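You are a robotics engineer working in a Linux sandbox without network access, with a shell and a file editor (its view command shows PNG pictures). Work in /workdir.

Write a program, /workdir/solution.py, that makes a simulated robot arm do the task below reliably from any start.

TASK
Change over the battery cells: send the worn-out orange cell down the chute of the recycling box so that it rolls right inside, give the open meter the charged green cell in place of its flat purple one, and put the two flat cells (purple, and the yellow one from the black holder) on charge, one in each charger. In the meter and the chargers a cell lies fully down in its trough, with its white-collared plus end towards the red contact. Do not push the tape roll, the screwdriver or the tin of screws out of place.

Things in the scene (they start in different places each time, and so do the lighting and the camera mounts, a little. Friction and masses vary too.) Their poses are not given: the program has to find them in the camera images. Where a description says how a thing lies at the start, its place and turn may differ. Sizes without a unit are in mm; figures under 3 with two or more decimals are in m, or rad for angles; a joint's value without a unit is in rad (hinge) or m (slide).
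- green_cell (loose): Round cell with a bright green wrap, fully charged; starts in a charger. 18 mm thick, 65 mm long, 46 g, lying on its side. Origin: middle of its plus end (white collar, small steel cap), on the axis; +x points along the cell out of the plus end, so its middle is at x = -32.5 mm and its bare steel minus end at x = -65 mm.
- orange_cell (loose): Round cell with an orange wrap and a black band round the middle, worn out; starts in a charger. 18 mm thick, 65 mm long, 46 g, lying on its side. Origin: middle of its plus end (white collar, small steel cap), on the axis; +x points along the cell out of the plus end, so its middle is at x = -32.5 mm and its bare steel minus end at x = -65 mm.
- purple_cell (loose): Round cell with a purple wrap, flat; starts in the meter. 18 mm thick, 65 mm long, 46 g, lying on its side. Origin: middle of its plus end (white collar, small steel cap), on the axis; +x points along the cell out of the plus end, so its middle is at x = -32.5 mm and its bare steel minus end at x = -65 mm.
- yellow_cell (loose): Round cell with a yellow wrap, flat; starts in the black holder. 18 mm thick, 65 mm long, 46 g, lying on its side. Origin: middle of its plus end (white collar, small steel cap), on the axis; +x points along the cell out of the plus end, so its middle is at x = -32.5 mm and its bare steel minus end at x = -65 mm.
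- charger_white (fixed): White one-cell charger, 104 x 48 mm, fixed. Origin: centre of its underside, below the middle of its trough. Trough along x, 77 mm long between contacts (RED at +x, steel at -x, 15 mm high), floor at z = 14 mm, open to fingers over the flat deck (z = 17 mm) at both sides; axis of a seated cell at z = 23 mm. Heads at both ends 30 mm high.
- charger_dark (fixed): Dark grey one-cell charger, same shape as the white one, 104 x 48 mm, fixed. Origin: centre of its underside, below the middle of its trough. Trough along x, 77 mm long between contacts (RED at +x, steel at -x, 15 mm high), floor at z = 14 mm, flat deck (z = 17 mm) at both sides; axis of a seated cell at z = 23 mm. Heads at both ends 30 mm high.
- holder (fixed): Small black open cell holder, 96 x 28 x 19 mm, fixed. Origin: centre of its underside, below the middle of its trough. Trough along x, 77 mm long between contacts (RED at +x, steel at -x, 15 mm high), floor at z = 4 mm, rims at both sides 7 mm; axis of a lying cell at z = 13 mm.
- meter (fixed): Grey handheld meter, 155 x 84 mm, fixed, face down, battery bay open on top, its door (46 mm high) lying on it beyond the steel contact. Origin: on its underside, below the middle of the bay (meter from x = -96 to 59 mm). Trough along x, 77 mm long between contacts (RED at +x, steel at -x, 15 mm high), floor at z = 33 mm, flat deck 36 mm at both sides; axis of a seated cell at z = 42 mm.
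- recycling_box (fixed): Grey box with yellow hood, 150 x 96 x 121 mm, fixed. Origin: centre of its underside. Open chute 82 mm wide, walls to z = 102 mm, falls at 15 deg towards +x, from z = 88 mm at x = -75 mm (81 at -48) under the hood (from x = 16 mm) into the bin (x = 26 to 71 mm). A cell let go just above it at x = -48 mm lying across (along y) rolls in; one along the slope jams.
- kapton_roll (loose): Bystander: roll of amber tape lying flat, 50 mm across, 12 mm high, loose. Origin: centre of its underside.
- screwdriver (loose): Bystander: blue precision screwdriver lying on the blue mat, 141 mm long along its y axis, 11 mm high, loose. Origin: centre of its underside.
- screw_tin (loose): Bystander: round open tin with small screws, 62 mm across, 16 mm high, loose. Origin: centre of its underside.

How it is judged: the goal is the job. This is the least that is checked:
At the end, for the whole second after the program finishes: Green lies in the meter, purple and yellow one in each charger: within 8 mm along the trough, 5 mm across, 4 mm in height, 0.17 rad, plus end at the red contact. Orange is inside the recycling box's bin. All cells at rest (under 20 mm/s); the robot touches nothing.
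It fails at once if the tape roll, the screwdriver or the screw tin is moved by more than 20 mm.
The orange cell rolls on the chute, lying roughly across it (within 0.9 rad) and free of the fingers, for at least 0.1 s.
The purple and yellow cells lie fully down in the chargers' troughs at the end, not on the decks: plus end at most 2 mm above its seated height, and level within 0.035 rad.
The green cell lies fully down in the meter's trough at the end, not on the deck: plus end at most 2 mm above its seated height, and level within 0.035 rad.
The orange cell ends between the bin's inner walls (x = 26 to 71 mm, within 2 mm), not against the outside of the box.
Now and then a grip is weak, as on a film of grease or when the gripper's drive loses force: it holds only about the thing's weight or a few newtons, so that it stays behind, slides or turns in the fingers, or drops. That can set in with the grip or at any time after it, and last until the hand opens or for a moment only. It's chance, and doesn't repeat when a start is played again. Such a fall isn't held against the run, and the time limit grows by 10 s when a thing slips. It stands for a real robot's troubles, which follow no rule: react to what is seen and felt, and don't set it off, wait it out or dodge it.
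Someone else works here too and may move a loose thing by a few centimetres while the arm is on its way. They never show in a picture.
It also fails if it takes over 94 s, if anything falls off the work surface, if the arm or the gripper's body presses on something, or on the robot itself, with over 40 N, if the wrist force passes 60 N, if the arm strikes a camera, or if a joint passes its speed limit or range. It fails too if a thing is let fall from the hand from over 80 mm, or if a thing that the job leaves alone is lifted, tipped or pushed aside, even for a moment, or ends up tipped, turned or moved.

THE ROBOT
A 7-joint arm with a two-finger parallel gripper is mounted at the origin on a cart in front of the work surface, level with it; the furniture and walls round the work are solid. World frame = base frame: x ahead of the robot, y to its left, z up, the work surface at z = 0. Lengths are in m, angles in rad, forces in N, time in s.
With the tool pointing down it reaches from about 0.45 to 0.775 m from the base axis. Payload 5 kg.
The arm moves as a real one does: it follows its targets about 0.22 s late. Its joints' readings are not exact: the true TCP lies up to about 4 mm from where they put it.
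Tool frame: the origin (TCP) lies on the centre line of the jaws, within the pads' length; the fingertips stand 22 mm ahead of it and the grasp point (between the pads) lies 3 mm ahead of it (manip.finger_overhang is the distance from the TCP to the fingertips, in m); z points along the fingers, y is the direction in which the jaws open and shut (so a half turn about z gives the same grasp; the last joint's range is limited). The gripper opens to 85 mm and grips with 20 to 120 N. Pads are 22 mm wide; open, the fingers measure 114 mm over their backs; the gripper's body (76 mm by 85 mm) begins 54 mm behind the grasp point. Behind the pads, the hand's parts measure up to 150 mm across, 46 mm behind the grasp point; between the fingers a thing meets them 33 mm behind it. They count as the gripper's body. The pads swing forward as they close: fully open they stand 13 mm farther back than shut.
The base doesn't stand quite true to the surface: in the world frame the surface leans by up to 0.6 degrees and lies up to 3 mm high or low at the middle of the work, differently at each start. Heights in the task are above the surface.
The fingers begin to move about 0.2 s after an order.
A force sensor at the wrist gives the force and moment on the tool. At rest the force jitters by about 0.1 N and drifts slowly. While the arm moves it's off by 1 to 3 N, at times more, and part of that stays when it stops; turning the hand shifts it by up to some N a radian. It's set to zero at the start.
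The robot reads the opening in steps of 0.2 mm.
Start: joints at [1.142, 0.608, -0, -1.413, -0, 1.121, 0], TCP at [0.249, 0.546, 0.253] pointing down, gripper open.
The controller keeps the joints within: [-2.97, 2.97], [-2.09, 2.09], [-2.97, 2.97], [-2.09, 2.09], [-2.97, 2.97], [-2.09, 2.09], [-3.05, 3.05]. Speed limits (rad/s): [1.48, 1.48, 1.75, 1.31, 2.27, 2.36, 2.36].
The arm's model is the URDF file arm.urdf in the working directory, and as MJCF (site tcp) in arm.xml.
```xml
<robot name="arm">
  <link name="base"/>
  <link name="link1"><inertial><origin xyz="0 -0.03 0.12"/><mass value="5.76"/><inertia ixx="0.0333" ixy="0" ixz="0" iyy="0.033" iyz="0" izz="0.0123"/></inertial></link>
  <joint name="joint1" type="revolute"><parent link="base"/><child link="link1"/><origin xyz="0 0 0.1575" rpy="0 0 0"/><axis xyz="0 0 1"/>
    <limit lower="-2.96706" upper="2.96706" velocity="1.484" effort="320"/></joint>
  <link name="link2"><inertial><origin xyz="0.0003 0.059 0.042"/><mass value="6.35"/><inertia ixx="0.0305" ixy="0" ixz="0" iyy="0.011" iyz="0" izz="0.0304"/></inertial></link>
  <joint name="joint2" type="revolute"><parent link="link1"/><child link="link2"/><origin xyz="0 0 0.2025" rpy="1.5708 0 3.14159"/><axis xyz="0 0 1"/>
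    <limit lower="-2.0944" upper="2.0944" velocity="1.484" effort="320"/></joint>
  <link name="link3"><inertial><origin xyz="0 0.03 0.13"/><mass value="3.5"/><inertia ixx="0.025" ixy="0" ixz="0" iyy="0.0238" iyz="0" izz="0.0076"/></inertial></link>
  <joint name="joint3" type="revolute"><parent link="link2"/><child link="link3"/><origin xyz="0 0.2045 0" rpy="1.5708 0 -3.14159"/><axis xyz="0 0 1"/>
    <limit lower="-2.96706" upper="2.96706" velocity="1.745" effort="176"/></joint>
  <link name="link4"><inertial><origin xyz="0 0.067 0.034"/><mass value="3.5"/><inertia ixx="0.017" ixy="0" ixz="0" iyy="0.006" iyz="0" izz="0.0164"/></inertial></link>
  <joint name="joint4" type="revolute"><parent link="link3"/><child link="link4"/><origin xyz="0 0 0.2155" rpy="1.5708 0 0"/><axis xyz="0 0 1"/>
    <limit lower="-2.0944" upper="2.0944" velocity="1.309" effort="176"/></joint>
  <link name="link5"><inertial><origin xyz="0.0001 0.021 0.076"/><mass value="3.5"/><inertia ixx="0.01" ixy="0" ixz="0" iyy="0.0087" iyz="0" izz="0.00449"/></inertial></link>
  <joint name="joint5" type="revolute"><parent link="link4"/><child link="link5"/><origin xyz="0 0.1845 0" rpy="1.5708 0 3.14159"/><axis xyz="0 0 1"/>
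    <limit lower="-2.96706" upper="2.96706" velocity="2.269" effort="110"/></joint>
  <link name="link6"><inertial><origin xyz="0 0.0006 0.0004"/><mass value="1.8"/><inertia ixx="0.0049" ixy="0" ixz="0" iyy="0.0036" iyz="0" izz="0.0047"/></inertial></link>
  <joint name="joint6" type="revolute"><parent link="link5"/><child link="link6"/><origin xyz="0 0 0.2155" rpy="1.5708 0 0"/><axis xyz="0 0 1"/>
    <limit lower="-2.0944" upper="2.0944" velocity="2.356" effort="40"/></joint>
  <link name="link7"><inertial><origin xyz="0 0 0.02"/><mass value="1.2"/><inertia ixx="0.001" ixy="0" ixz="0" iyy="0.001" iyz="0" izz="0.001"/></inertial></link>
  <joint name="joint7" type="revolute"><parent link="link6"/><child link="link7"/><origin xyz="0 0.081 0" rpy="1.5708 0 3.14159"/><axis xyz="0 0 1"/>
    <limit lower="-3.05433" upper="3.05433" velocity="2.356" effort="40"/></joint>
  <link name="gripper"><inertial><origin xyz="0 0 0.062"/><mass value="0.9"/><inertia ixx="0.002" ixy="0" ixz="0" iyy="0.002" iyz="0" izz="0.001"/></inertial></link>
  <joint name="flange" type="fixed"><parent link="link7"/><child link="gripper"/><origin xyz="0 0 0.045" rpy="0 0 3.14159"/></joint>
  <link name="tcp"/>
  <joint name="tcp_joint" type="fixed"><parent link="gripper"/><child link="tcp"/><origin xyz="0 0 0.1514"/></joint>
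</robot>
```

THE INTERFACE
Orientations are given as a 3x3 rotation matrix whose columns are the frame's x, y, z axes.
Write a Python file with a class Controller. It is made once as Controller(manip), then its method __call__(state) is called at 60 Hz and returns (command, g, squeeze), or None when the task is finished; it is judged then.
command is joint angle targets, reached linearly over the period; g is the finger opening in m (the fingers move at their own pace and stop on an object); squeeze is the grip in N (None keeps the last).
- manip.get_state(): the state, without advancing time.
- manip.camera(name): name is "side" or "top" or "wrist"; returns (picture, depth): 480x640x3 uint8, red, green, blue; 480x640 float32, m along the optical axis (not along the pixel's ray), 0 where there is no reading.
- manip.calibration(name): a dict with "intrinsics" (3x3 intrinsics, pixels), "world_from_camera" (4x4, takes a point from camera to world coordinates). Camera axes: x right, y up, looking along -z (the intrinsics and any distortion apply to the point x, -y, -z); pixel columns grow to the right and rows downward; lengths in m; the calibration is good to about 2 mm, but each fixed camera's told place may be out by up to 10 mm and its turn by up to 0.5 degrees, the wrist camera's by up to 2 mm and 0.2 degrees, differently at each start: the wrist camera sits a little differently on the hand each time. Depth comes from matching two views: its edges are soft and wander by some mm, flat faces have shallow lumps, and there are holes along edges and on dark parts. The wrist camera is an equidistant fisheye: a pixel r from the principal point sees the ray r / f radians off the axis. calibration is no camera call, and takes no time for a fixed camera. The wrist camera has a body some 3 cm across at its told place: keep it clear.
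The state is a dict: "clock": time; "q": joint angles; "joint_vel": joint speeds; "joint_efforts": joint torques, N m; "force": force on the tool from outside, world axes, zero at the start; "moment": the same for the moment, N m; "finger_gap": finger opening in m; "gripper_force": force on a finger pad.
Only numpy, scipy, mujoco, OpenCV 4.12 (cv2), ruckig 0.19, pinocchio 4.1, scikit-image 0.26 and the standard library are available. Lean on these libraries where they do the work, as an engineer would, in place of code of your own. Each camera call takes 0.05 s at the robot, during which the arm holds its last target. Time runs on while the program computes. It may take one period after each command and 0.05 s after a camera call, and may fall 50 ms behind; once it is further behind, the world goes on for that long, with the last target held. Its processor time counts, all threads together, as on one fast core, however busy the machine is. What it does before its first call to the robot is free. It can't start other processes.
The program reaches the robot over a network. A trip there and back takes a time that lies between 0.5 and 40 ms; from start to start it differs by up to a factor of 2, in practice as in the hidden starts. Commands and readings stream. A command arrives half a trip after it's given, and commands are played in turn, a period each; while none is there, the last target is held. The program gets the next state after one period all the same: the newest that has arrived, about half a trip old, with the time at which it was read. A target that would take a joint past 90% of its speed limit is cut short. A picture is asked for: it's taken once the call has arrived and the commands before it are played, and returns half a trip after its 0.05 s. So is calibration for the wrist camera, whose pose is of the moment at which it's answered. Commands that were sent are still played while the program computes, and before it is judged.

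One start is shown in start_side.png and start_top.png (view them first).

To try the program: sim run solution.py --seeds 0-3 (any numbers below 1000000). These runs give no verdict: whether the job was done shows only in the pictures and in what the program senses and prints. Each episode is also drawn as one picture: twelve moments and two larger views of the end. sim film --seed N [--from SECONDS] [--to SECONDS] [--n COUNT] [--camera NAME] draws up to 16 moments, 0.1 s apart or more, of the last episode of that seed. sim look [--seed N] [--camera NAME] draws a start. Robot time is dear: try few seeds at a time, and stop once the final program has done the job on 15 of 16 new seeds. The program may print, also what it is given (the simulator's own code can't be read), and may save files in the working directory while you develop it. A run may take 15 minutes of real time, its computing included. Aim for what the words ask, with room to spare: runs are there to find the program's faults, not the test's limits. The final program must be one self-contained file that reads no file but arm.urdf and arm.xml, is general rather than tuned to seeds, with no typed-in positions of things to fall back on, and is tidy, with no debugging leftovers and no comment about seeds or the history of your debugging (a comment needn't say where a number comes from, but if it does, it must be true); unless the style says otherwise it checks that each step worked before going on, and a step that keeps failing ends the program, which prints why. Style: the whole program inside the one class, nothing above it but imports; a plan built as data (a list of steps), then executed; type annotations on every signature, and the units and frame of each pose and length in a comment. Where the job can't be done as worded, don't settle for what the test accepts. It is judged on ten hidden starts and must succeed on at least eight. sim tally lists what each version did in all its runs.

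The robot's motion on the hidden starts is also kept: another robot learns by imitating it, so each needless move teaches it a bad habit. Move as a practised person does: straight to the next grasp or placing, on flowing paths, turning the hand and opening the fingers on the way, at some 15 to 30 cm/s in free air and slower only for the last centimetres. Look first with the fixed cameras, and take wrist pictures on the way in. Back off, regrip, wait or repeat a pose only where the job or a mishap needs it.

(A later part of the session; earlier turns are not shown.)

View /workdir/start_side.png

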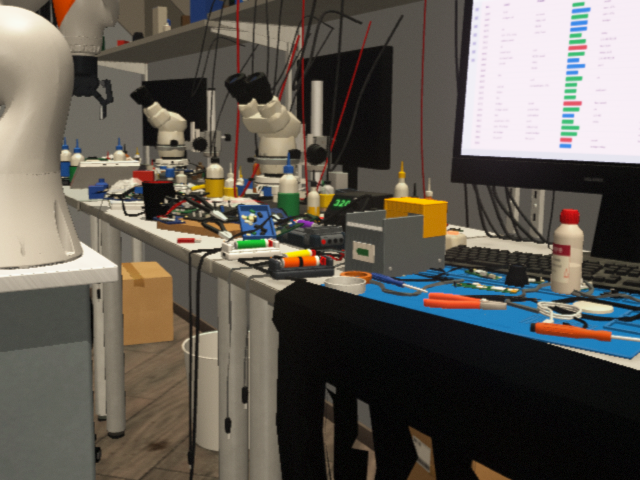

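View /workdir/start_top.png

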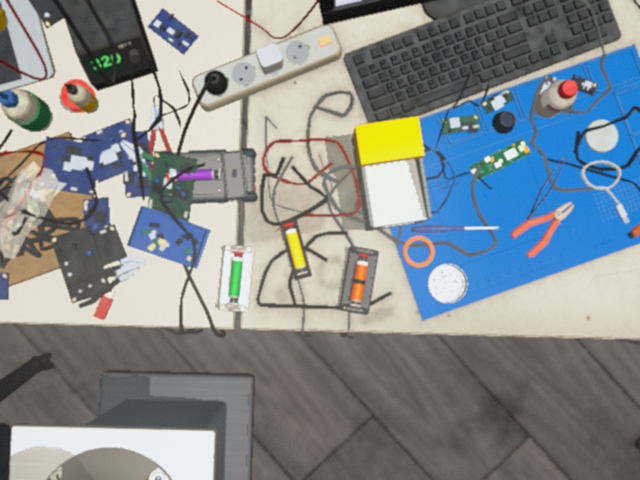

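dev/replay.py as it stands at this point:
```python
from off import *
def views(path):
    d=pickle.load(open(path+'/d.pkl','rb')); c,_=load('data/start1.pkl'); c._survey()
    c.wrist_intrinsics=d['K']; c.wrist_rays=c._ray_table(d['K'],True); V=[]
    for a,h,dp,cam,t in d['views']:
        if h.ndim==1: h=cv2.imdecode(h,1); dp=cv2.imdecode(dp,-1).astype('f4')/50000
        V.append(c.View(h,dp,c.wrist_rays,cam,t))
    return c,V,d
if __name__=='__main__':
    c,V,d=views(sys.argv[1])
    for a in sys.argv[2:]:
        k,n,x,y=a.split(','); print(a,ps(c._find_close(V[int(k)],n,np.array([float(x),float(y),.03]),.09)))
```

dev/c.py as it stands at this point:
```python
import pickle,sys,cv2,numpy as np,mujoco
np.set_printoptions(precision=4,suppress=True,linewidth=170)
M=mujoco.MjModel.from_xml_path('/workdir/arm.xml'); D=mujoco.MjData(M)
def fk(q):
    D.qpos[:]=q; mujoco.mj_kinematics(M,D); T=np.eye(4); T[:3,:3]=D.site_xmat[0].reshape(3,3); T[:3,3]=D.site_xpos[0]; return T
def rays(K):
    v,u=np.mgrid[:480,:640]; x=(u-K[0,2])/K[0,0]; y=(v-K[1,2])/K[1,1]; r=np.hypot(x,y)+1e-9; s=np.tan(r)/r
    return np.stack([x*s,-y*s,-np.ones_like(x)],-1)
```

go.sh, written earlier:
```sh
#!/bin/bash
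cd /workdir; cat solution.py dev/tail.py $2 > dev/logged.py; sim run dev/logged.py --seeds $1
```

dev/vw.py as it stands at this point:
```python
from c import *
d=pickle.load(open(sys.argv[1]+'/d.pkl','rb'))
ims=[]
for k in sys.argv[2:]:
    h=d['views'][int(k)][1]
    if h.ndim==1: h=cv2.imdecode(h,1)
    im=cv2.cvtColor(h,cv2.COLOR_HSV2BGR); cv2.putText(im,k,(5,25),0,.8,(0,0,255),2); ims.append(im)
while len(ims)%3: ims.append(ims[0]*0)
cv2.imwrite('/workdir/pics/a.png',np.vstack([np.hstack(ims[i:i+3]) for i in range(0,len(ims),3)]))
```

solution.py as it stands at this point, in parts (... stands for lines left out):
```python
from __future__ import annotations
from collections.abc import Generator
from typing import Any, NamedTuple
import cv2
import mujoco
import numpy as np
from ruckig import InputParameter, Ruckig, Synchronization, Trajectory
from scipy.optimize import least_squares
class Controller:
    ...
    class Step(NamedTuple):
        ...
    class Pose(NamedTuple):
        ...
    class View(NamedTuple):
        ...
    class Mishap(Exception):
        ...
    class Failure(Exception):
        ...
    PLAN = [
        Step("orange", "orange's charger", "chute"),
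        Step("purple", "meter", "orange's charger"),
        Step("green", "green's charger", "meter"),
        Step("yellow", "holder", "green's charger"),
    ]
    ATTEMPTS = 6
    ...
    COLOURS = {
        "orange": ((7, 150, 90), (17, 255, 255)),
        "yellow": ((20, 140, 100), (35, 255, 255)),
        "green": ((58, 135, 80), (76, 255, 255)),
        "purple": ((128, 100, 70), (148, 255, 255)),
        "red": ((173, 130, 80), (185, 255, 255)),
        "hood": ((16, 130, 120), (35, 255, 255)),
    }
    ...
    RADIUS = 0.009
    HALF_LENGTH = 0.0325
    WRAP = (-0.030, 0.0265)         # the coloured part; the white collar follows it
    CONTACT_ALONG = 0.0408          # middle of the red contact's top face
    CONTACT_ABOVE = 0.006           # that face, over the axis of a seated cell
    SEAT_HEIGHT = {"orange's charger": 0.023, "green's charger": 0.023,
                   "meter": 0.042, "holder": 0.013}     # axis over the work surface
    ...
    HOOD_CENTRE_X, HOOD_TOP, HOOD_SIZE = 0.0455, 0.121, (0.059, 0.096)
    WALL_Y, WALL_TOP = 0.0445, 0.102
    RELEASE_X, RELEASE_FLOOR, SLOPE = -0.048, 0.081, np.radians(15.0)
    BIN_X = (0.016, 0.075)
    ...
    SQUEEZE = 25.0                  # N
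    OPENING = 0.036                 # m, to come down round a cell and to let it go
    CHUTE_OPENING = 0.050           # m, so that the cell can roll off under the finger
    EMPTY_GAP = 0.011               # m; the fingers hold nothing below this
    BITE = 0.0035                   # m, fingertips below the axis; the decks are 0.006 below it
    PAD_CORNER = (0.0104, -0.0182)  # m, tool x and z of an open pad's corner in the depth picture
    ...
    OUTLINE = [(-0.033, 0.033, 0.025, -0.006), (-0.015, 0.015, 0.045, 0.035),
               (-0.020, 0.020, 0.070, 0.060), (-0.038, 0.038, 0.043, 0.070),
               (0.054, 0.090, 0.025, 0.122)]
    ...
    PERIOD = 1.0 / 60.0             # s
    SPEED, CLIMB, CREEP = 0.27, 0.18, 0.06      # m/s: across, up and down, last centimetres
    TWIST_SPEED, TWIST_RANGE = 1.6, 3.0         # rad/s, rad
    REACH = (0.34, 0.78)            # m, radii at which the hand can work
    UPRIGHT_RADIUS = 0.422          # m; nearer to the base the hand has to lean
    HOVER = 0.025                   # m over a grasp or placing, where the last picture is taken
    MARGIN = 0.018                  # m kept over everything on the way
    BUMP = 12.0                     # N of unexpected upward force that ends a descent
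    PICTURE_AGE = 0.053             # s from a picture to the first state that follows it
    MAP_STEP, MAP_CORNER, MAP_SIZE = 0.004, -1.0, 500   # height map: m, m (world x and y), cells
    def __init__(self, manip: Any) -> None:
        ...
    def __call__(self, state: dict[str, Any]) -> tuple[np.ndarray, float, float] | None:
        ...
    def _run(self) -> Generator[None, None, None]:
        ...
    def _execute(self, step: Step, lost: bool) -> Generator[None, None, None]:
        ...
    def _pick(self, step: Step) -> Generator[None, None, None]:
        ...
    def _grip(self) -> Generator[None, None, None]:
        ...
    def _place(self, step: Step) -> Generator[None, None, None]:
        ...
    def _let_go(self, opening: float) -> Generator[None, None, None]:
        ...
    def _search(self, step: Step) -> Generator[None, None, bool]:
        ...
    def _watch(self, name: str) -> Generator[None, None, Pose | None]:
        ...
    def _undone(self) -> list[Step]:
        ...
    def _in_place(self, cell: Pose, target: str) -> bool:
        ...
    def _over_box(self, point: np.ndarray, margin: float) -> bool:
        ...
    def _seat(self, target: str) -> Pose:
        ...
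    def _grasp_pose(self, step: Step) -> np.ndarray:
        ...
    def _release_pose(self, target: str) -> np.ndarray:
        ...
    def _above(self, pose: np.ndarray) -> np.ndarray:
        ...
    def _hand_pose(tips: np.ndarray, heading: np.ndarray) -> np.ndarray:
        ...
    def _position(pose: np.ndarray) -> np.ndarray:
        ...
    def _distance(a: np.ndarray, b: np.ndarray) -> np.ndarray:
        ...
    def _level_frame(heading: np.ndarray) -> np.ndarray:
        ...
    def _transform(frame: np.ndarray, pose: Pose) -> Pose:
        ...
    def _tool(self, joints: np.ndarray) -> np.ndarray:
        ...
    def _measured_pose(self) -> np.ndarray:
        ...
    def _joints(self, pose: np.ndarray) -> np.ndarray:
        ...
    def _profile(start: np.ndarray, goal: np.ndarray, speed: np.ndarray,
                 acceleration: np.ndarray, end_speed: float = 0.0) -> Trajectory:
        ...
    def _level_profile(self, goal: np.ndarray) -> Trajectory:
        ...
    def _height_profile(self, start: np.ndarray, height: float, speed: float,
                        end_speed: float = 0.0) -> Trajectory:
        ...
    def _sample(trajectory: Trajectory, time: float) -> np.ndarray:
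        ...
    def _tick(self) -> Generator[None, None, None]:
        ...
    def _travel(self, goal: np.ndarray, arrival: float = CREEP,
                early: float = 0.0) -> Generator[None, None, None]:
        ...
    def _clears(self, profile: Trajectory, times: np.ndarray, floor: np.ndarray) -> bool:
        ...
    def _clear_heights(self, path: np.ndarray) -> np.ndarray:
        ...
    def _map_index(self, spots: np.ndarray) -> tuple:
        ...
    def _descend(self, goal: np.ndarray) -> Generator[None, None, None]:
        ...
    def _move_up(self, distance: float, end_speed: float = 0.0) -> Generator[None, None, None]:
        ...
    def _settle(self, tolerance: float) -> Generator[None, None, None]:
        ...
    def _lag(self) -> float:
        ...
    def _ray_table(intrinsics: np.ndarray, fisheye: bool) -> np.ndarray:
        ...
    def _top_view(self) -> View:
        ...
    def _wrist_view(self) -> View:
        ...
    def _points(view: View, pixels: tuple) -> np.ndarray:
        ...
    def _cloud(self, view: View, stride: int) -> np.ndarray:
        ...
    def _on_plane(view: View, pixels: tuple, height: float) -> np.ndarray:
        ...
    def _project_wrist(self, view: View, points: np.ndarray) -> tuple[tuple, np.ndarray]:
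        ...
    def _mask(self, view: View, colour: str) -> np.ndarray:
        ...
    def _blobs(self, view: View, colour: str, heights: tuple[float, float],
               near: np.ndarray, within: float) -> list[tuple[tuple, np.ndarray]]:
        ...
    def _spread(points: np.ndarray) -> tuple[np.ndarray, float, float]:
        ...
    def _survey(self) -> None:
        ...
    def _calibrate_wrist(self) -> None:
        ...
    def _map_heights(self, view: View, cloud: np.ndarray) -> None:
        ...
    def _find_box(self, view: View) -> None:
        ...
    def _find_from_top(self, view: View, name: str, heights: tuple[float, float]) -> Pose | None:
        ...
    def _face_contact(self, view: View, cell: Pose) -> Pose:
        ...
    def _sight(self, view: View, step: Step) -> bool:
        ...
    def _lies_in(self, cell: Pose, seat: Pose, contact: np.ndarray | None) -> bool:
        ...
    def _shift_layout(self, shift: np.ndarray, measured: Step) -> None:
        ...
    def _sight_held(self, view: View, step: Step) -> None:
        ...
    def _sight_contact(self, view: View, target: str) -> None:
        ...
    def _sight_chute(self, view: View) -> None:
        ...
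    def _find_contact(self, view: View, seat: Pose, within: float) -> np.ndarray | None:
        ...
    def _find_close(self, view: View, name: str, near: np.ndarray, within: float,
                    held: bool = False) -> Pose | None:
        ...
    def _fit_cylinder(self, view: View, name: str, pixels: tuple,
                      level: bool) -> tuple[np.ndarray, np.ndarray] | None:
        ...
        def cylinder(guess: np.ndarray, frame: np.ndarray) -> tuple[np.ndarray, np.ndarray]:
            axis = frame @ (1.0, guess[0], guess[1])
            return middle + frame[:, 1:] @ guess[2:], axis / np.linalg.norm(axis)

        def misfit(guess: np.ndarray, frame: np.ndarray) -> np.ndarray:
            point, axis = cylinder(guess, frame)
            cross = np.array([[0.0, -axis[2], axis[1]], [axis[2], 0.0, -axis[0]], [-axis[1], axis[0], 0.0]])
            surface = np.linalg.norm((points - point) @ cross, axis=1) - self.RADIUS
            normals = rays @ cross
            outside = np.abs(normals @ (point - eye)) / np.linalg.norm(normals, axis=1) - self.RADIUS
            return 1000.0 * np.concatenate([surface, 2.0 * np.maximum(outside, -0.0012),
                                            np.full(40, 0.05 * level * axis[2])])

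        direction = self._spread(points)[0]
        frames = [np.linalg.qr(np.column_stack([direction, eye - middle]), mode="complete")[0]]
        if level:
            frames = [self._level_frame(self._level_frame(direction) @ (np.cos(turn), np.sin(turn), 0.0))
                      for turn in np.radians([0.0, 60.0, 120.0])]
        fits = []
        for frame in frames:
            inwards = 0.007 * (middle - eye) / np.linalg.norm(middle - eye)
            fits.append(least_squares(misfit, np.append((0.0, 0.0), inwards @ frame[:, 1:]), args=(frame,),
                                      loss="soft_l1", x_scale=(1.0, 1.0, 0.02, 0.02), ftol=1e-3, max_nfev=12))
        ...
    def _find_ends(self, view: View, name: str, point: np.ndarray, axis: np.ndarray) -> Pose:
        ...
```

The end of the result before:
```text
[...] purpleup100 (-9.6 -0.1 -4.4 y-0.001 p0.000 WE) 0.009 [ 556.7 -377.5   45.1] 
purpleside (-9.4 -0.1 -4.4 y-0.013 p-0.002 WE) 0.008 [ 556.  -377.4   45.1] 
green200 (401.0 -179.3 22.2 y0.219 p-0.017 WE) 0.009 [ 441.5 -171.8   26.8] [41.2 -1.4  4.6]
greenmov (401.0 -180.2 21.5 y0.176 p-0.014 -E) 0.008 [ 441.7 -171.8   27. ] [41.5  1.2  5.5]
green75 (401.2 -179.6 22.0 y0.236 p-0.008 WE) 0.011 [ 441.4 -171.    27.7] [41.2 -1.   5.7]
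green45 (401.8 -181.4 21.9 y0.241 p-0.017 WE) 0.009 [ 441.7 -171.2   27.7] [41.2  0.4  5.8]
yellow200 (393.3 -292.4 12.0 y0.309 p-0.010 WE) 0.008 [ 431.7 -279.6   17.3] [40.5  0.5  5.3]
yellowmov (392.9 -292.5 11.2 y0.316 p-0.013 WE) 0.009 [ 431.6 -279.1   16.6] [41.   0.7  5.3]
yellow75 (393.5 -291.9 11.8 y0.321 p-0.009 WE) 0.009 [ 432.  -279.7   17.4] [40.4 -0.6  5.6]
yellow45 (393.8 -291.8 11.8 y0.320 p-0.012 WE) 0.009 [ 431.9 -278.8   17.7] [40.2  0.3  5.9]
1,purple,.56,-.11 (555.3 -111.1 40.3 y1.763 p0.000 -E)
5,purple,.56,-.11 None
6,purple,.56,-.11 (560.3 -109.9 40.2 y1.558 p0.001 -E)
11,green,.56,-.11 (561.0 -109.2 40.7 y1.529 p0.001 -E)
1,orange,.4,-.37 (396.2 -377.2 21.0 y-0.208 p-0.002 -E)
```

```bash
cd /workdir; cp solution.py /tmp/sat.py; cat > dev/cmp.sh <<'E'
python dev/off.py | tail -26 | grep -v -e mov | awk '{print $1,$2,$3,$4,$5,$7,$8}' | paste - - -
python dev/replay.py data/run_1799216425617123493 1,purple,.56,-.11 6,purple,.56,-.11 11,green,.56,-.11 1,orange,.4,-.37
E
python - <<'E'
s=open('solution.py').read()
s=s.replace("frame[:, 1:] @ guess[2:]","frame[:, 1:] @ guess[2:4]")
s=s.replace("/ np.linalg.norm(normals, axis=1) - self.RADIUS","/ np.linalg.norm(normals, axis=1) - guess[4]")
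s=s.replace("np.full(40, 0.05 * level * axis[2])]","np.full(40, 0.05 * level * axis[2]),\n np.full(4, guess[4] - self.RADIUS)]")
s=s.replace("np.append((0.0, 0.0), inwards @ frame[:, 1:])","np.r_[0.0, 0.0, inwards @ frame[:, 1:], 0.008]").replace("(1.0, 1.0, 0.02, 0.02)","(1.0, 1.0, 0.02, 0.02, 0.02)")
open('solution.py','w').write(s)
E
bash dev/cmp.sh
```

```text
orange200 (377.0 -387.7 22.0 y-0.037 WE) 0.019	orange75 (377.4 -387.7 21.8 y-0.032 WE) 0.019	orange45 (377.4 -387.7 21.9 y-0.028 WE) 0.020
orangedown (377.5 -387.4 21.8 y-0.046 WE) 0.019	orangegrip (10.4 0.2 -6.0 y0.016 WE) 0.019	orangeup50 (10.4 0.3 -5.6 y0.017 WE) 0.020
orangeup100 (10.0 0.1 -5.6 y0.008 WE) 0.009	orangeside (9.9 0.0 -3.2 y0.005 WE) 0.010	purple200 (555.7 -418.8 39.2 y1.560 WE) 0.009
purple75 (555.9 -418.4 39.1 y1.566 WE) 0.009	purple45 (555.9 -418.2 39.2 y1.565 WE) 0.009	purpledown (555.9 -417.9 39.1 y1.565 WE) 0.009
purplegrip (-9.3 -0.0 -4.5 y-0.005 WE) 0.009	purpleup50 (-9.4 0.0 -4.5 y-0.003 WE) 0.010	purpleup100 (-9.3 0.0 -4.5 y-0.005 WE) 0.009
purpleside (-9.4 -0.0 -4.5 y-0.003 WE) 0.008	green200 (401.5 -181.6 21.9 y0.219 WE) 0.010	green75 (401.4 -180.7 21.9 y0.230 WE) 0.009
green45 (401.4 -180.6 21.9 y0.230 WE) 0.009	yellow200 (393.0 -292.5 12.0 y0.304 WE) 0.011	yellow75 (393.2 -292.0 11.8 y0.320 WE) 0.009
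yellow45 (393.8 -291.8 11.8 y0.320 WE) 0.009		
1,purple,.56,-.11 (557.6 -111.4 40.3 y1.628 p0.000 -E)
6,purple,.56,-.11 (558.3 -110.2 40.1 y1.651 p0.001 -E)
11,green,.56,-.11 (559.5 -109.2 40.6 y1.599 p0.000 -E)
1,orange,.4,-.37 (396.0 -377.0 21.0 y-0.218 p-0.002 -E)
```

```bash
cd /workdir; rm -r data/run_*; dev/go.sh 7,19,25,30 | cut -c1-150
```

```text
seed 7: ran (30.68 s, 0.28 s of it while the program computed)
  peaks (forces smoothed over 0.04 s; joint_speed as a share of its limit): {'wrist_N': 32.41, 'joint_speed': 0.68}
  printed:
    4.41 #1 orange  (427.8 -466.8 6.6 y-2.731 p0.026 -E)
    5.27 #2 orange  (401.9 -387.8 21.3 y0.178 p0.004 WE)
    5.27    shift [-2.6  2.4 -1.7]
    6.33 #3 orange  (402.8 -387.9 21.5 y0.171 p0.002 WE)
    6.33    shift [-1.7  2.2 -1.5]
    8.86 #4 orange held (-0.1 0.0 -3.3 y0.002 p0.001 WE)
    8.86    chute [-0.  -0.5  1.8]
    10.24 #5 orange  None
    11.52 #6 purple  (554.5 -429.0 40.5 y1.603 p0.007 WE)
    11.52    shift [-1.7  2.1 -1.5]
    14.15 #7 purple held (-0.1 -0.1 -3.5 y0.004 p-0.001 WE)
    14.15    seat (402.8 -387.9 21.5 y0.171 p0.000 WE) -> (402.6 -387.6 21.5 y0.171 p0.000 WE)
    15.47 #8 purple  (402.5 -387.7 21.6 y0.167 p0.004 WE)
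    16.82 #9 green  (519.9 -89.9 23.9 y-0.297 p0.000 -E)
    17.92 #10 green  (519.9 -93.4 24.6 y-0.361 p0.001 -E)
    21.40 #11 green held (-4.2 -0.1 -5.7 y-0.001 p-0.045 WE)
    21.40    seat (554.5 -429.0 40.5 y1.603 p0.000 WE) -> (554.7 -428.9 40.5 y1.603 p0.000 WE)
    22.72 #12 green  (554.5 -429.2 40.4 y1.597 p0.006 WE)
    24.18 #13 yellow  (403.6 -298.4 12.4 y0.169 p-0.002 WE)
    24.18    shift [-2.7  2.1 -0.6]
    27.18 #14 yellow held (-0.0 -0.1 -3.4 y0.003 p-0.001 WE)
    27.18    seat (516.0 -91.9 24.6 y-0.361 p0.000 -E) -> no contact
    28.52 #15 yellow  (517.5 -88.0 24.8 y-0.176 p0.001 -E)
    All four cells are in place.
    /workdir/data/run_1799216654709300656
seed 19: ran (27.6 s, 0.18 s of it while the program computed)
  peaks (forces smoothed over 0.04 s; joint_speed as a share of its limit): {'wrist_N': 11.81, 'joint_speed': 0.67}
  printed:
    3.23 #1 orange  (434.9 -113.1 22.4 y2.949 p-0.001 -E)
    3.93 #2 orange  (440.0 -108.2 22.0 y-0.120 p0.002 --)
    7.03 #3 orange held (-4.9 0.1 -5.0 y-0.006 p-0.057 WE)
    7.03    chute [ 0.  -9.3 -3.6]
    8.51 #4 orange  None
    9.29 #5 purple  (556.8 -423.6 39.4 y1.625 p0.001 -E)
    9.29    shift [-5.7 -9.3 -2.6]
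    9.86 #6 purple  (556.2 -423.0 39.7 y1.618 p0.013 WE)
    9.86    shift [-6.3 -8.7 -2.3]
    13.17 #7 purple held (-0.3 -0.0 -0.3 y0.011 p0.004 WE)
    13.17    seat (435.2 -107.6 22.0 y-0.120 p0.000 -E) -> (438.2 -100.2 22.0 y-0.120 p0.000 -E)
    14.47 #8 purple  (434.8 -105.1 22.4 y-3.133 p0.000 -E)
    16.12 #9 green  (389.7 -357.3 20.2 y-0.205 p-0.003 WE)
    16.12    shift [ -7.8 -10.5  -2.8]
    19.02 #10 green held (0.2 0.0 -4.0 y0.007 p-0.007 WE)
    19.02    seat (556.2 -423.0 39.7 y1.618 p0.000 WE) -> (556.5 -423.3 39.7 y1.618 p0.000 WE)
    20.34 #11 green  (556.2 -423.1 39.1 y1.613 p0.013 WE)
    22.02 #12 yellow  (399.9 -255.2 10.7 y-0.014 p0.001 WE)
    22.02    shift [-6.4 -9.1 -2.3]
    24.18 #13 yellow held (-0.1 0.0 -3.4 y0.001 p-0.002 WE)
    24.18    seat (389.7 -357.3 20.2 y-0.205 p0.000 WE) -> no contact
    25.52 #14 yellow  (389.8 -355.9 20.2 y-0.216 p0.004 WE)
    All four cells are in place.
    /workdir/data/run_1799216654166717181
seed 25: ran (28.86 s, 0.27 s of it while the program computed)
  peaks (forces smoothed over 0.04 s; joint_speed as a share of its limit): {'wrist_N': 9.29, 'joint_speed': 0.67}
  printed:
    4.40 #1 orange  (391.2 -358.4 23.7 y0.171 p0.001 -E)
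    4.40    shift [8.8 4.8 0.7]
    5.16 #2 orange  (390.4 -358.2 22.7 y0.154 p-0.010 WE)
    5.16    shift [ 8.   4.9 -0.3]
    7.71 #3 orange held (-0.1 -0.1 -3.5 y-0.002 p0.013 WE)
    7.71    chute [ 0.  -0.9 -1. ]
    9.15 #4 orange  None
    10.47 #5 purple  (555.9 -419.6 41.0 y1.595 p-0.004 WE)
    10.47    shift [ 8.4  4.8 -1. ]
    13.21 #6 purple held (-0.5 -0.2 -2.8 y0.006 p0.001 WE)
    13.21    seat (390.4 -358.2 22.7 y0.154 p0.000 WE) -> (390.1 -358.1 22.7 y0.154 p0.000 WE)
    14.56 #7 purple  (390.6 -358.2 22.8 y0.154 p-0.006 WE)
    15.72 #8 green  (427.4 -98.0 22.3 y-0.068 p-0.012 -E)
    16.50 #9 green  (427.2 -101.5 22.1 y-0.153 p-0.023 -E)
    19.86 #10 green held (-1.8 -0.1 -5.0 y-0.006 p-0.032 WE)
    19.86    seat (555.9 -419.6 41.0 y1.595 p0.000 WE) -> (556.1 -417.7 41.0 y1.595 p0.000 WE)
    21.23 #11 green  (556.0 -417.7 40.2 y1.594 p-0.003 WE)
    22.76 #12 yellow  (378.1 -261.2 13.4 y0.064 p-0.008 WE)
    22.76    shift [8.3 4.7 0.4]
    25.35 #13 yellow held (0.0 -0.1 -2.7 y-0.004 p0.010 WE)
    25.35    seat (425.4 -101.2 22.1 y-0.153 p0.000 -E) -> no contact
    26.68 #14 yellow  (426.6 -97.6 22.7 y-0.005 p0.022 -E)
    All four cells are in place.
    /workdir/data/run_1799216654314193657
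seed 30: ran (37.23 s, 0.28 s of it while the program computed)
  peaks (forces smoothed over 0.04 s; joint_speed as a share of its limit): {'wrist_N': 8.44, 'joint_speed': 0.68}
  printed:
    4.42 #1 orange  (402.5 -372.3 21.4 y-0.219 p0.011 WE)
    4.42    shift [ 9.2  6.  -1.6]
    5.17 #2 orange  (402.1 -370.9 20.1 y-0.218 p0.013 WE)
    5.17    shift [ 8.9  7.4 -2.9]
    8.01 #3 orange held (0.0 -0.2 -3.6 y-0.007 p-0.010 WE)
    8.01    chute [-0.  -0.8  1.4]
    9.42 #4 orange  None
    10.74 #5 purple  (523.9 -220.6 39.0 y1.527 p0.003 WE)
    10.74    shift [ 9.1  7.  -3. ]
    13.47 #6 purple held (-0.2 -0.1 -3.9 y0.007 p-0.001 WE)
    13.47    seat (402.1 -370.9 20.1 y-0.218 p0.000 WE) -> (401.9 -371.5 20.1 y-0.218 p0.000 WE)
    14.84 #7 purple  (401.8 -371.0 20.3 y-0.219 p0.016 WE)
    16.08 #8 green  (414.9 -95.2 20.0 y3.042 p-0.020 -E)
    16.81 #9 green  (404.1 -95.3 19.0 y2.781 p-0.005 -E)
    18.09 #10 green  (417.7 -99.3 19.7 y-0.311 p0.002 -E)
    19.25 #11 green  (405.0 -95.5 19.7 y2.823 p-0.000 -E)
    At 19.2 s, green cell: it keeps moving.
    19.89 #12 green  (417.5 -98.5 19.1 y-0.279 p-0.010 -E)
    20.16 #13 green  (404.6 -95.5 19.3 y2.813 p-0.003 -E)
    20.43 #14 green  (405.1 -95.6 19.6 y2.820 p-0.008 -E)
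    20.75 #15 green  (404.7 -95.4 19.4 y2.843 p-0.009 -E)
    21.49 #16 green  (418.3 -99.4 19.6 y-0.304 p-0.001 -E)
    22.65 #17 green  (409.1 -96.7 18.8 y2.822 p0.004 --)
    25.42 #18 green held (5.3 0.0 -6.7 y-0.004 p-0.054 WE)
    25.42    seat (523.9 -220.6 39.0 y1.527 p0.000 WE) -> no contact
    28.11 #19 green held (5.8 -0.2 -6.7 y-0.008 p-0.054 WE)
    28.11    seat (523.9 -220.6 39.0 y1.527 p0.000 WE) -> (523.5 -223.2 39.0 y1.527 p0.000 WE)
    29.47 #20 green  (523.9 -223.4 39.4 y1.535 p-0.002 WE)
    30.88 #21 yellow  (384.4 -288.2 9.5 y-0.092 p-0.001 WE)
    30.88    shift [ 8.5  7.2 -3.5]
    33.66 #22 yellow held (-0.2 -0.0 -4.0 y-0.000 p-0.008 WE)
    33.66    seat (414.6 -98.5 18.8 y-0.319 p-0.000 -E) -> no contact
    35.02 #23 yellow  (404.8 -93.9 19.1 y2.976 p0.012 -E)
    All four cells are in place.
    /workdir/data/run_1799216654190497226
seed 7 drawn, picture: /workdir/pics/film_43_7.png
seed 19 drawn, picture: /workdir/pics/film_43_19.png
seed 25 drawn, picture: /workdir/pics/film_43_25.png
seed 30 drawn, picture: /workdir/pics/film_43_30.png
4 run
```

```bash
cd /workdir; cat > dev/vc.py <<'E'
from c import *
ims=[]
for a in sys.argv[1:]:
    p,ks=a.split(':'); d=pickle.load(open(p+'/d.pkl','rb'))
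    for k in ks.split(','):
        im=cv2.cvtColor(cv2.imdecode(d['views'][int(k)][1],1),cv2.COLOR_HSV2BGR)[100:420,160:480]; im=cv2.resize(im,None,fx=1.5,fy=1.5,interpolation=cv2.INTER_CUBIC); cv2.putText(im,k,(5,25),0,.8,(0,0,255),2); ims.append(im)
while len(ims)%4: ims.append(ims[0]*0)
cv2.imwrite('/workdir/pics/a.png',np.vstack([np.hstack(ims[i:i+4]) for i in range(0,len(ims),4)]))
E
cd data; mv run_1799216654709300656 r7; mv run_1799216654166717181 r19; mv run_1799216654314193657 r25; mv run_1799216654190497226 r30; cd ..
python dev/vc.py data/r7:1,9,10,15 data/r19:1,2,7,8 data/r25:8,9,13,14 data/r30:8,9,10,23
```

View /workdir/pics/a.png

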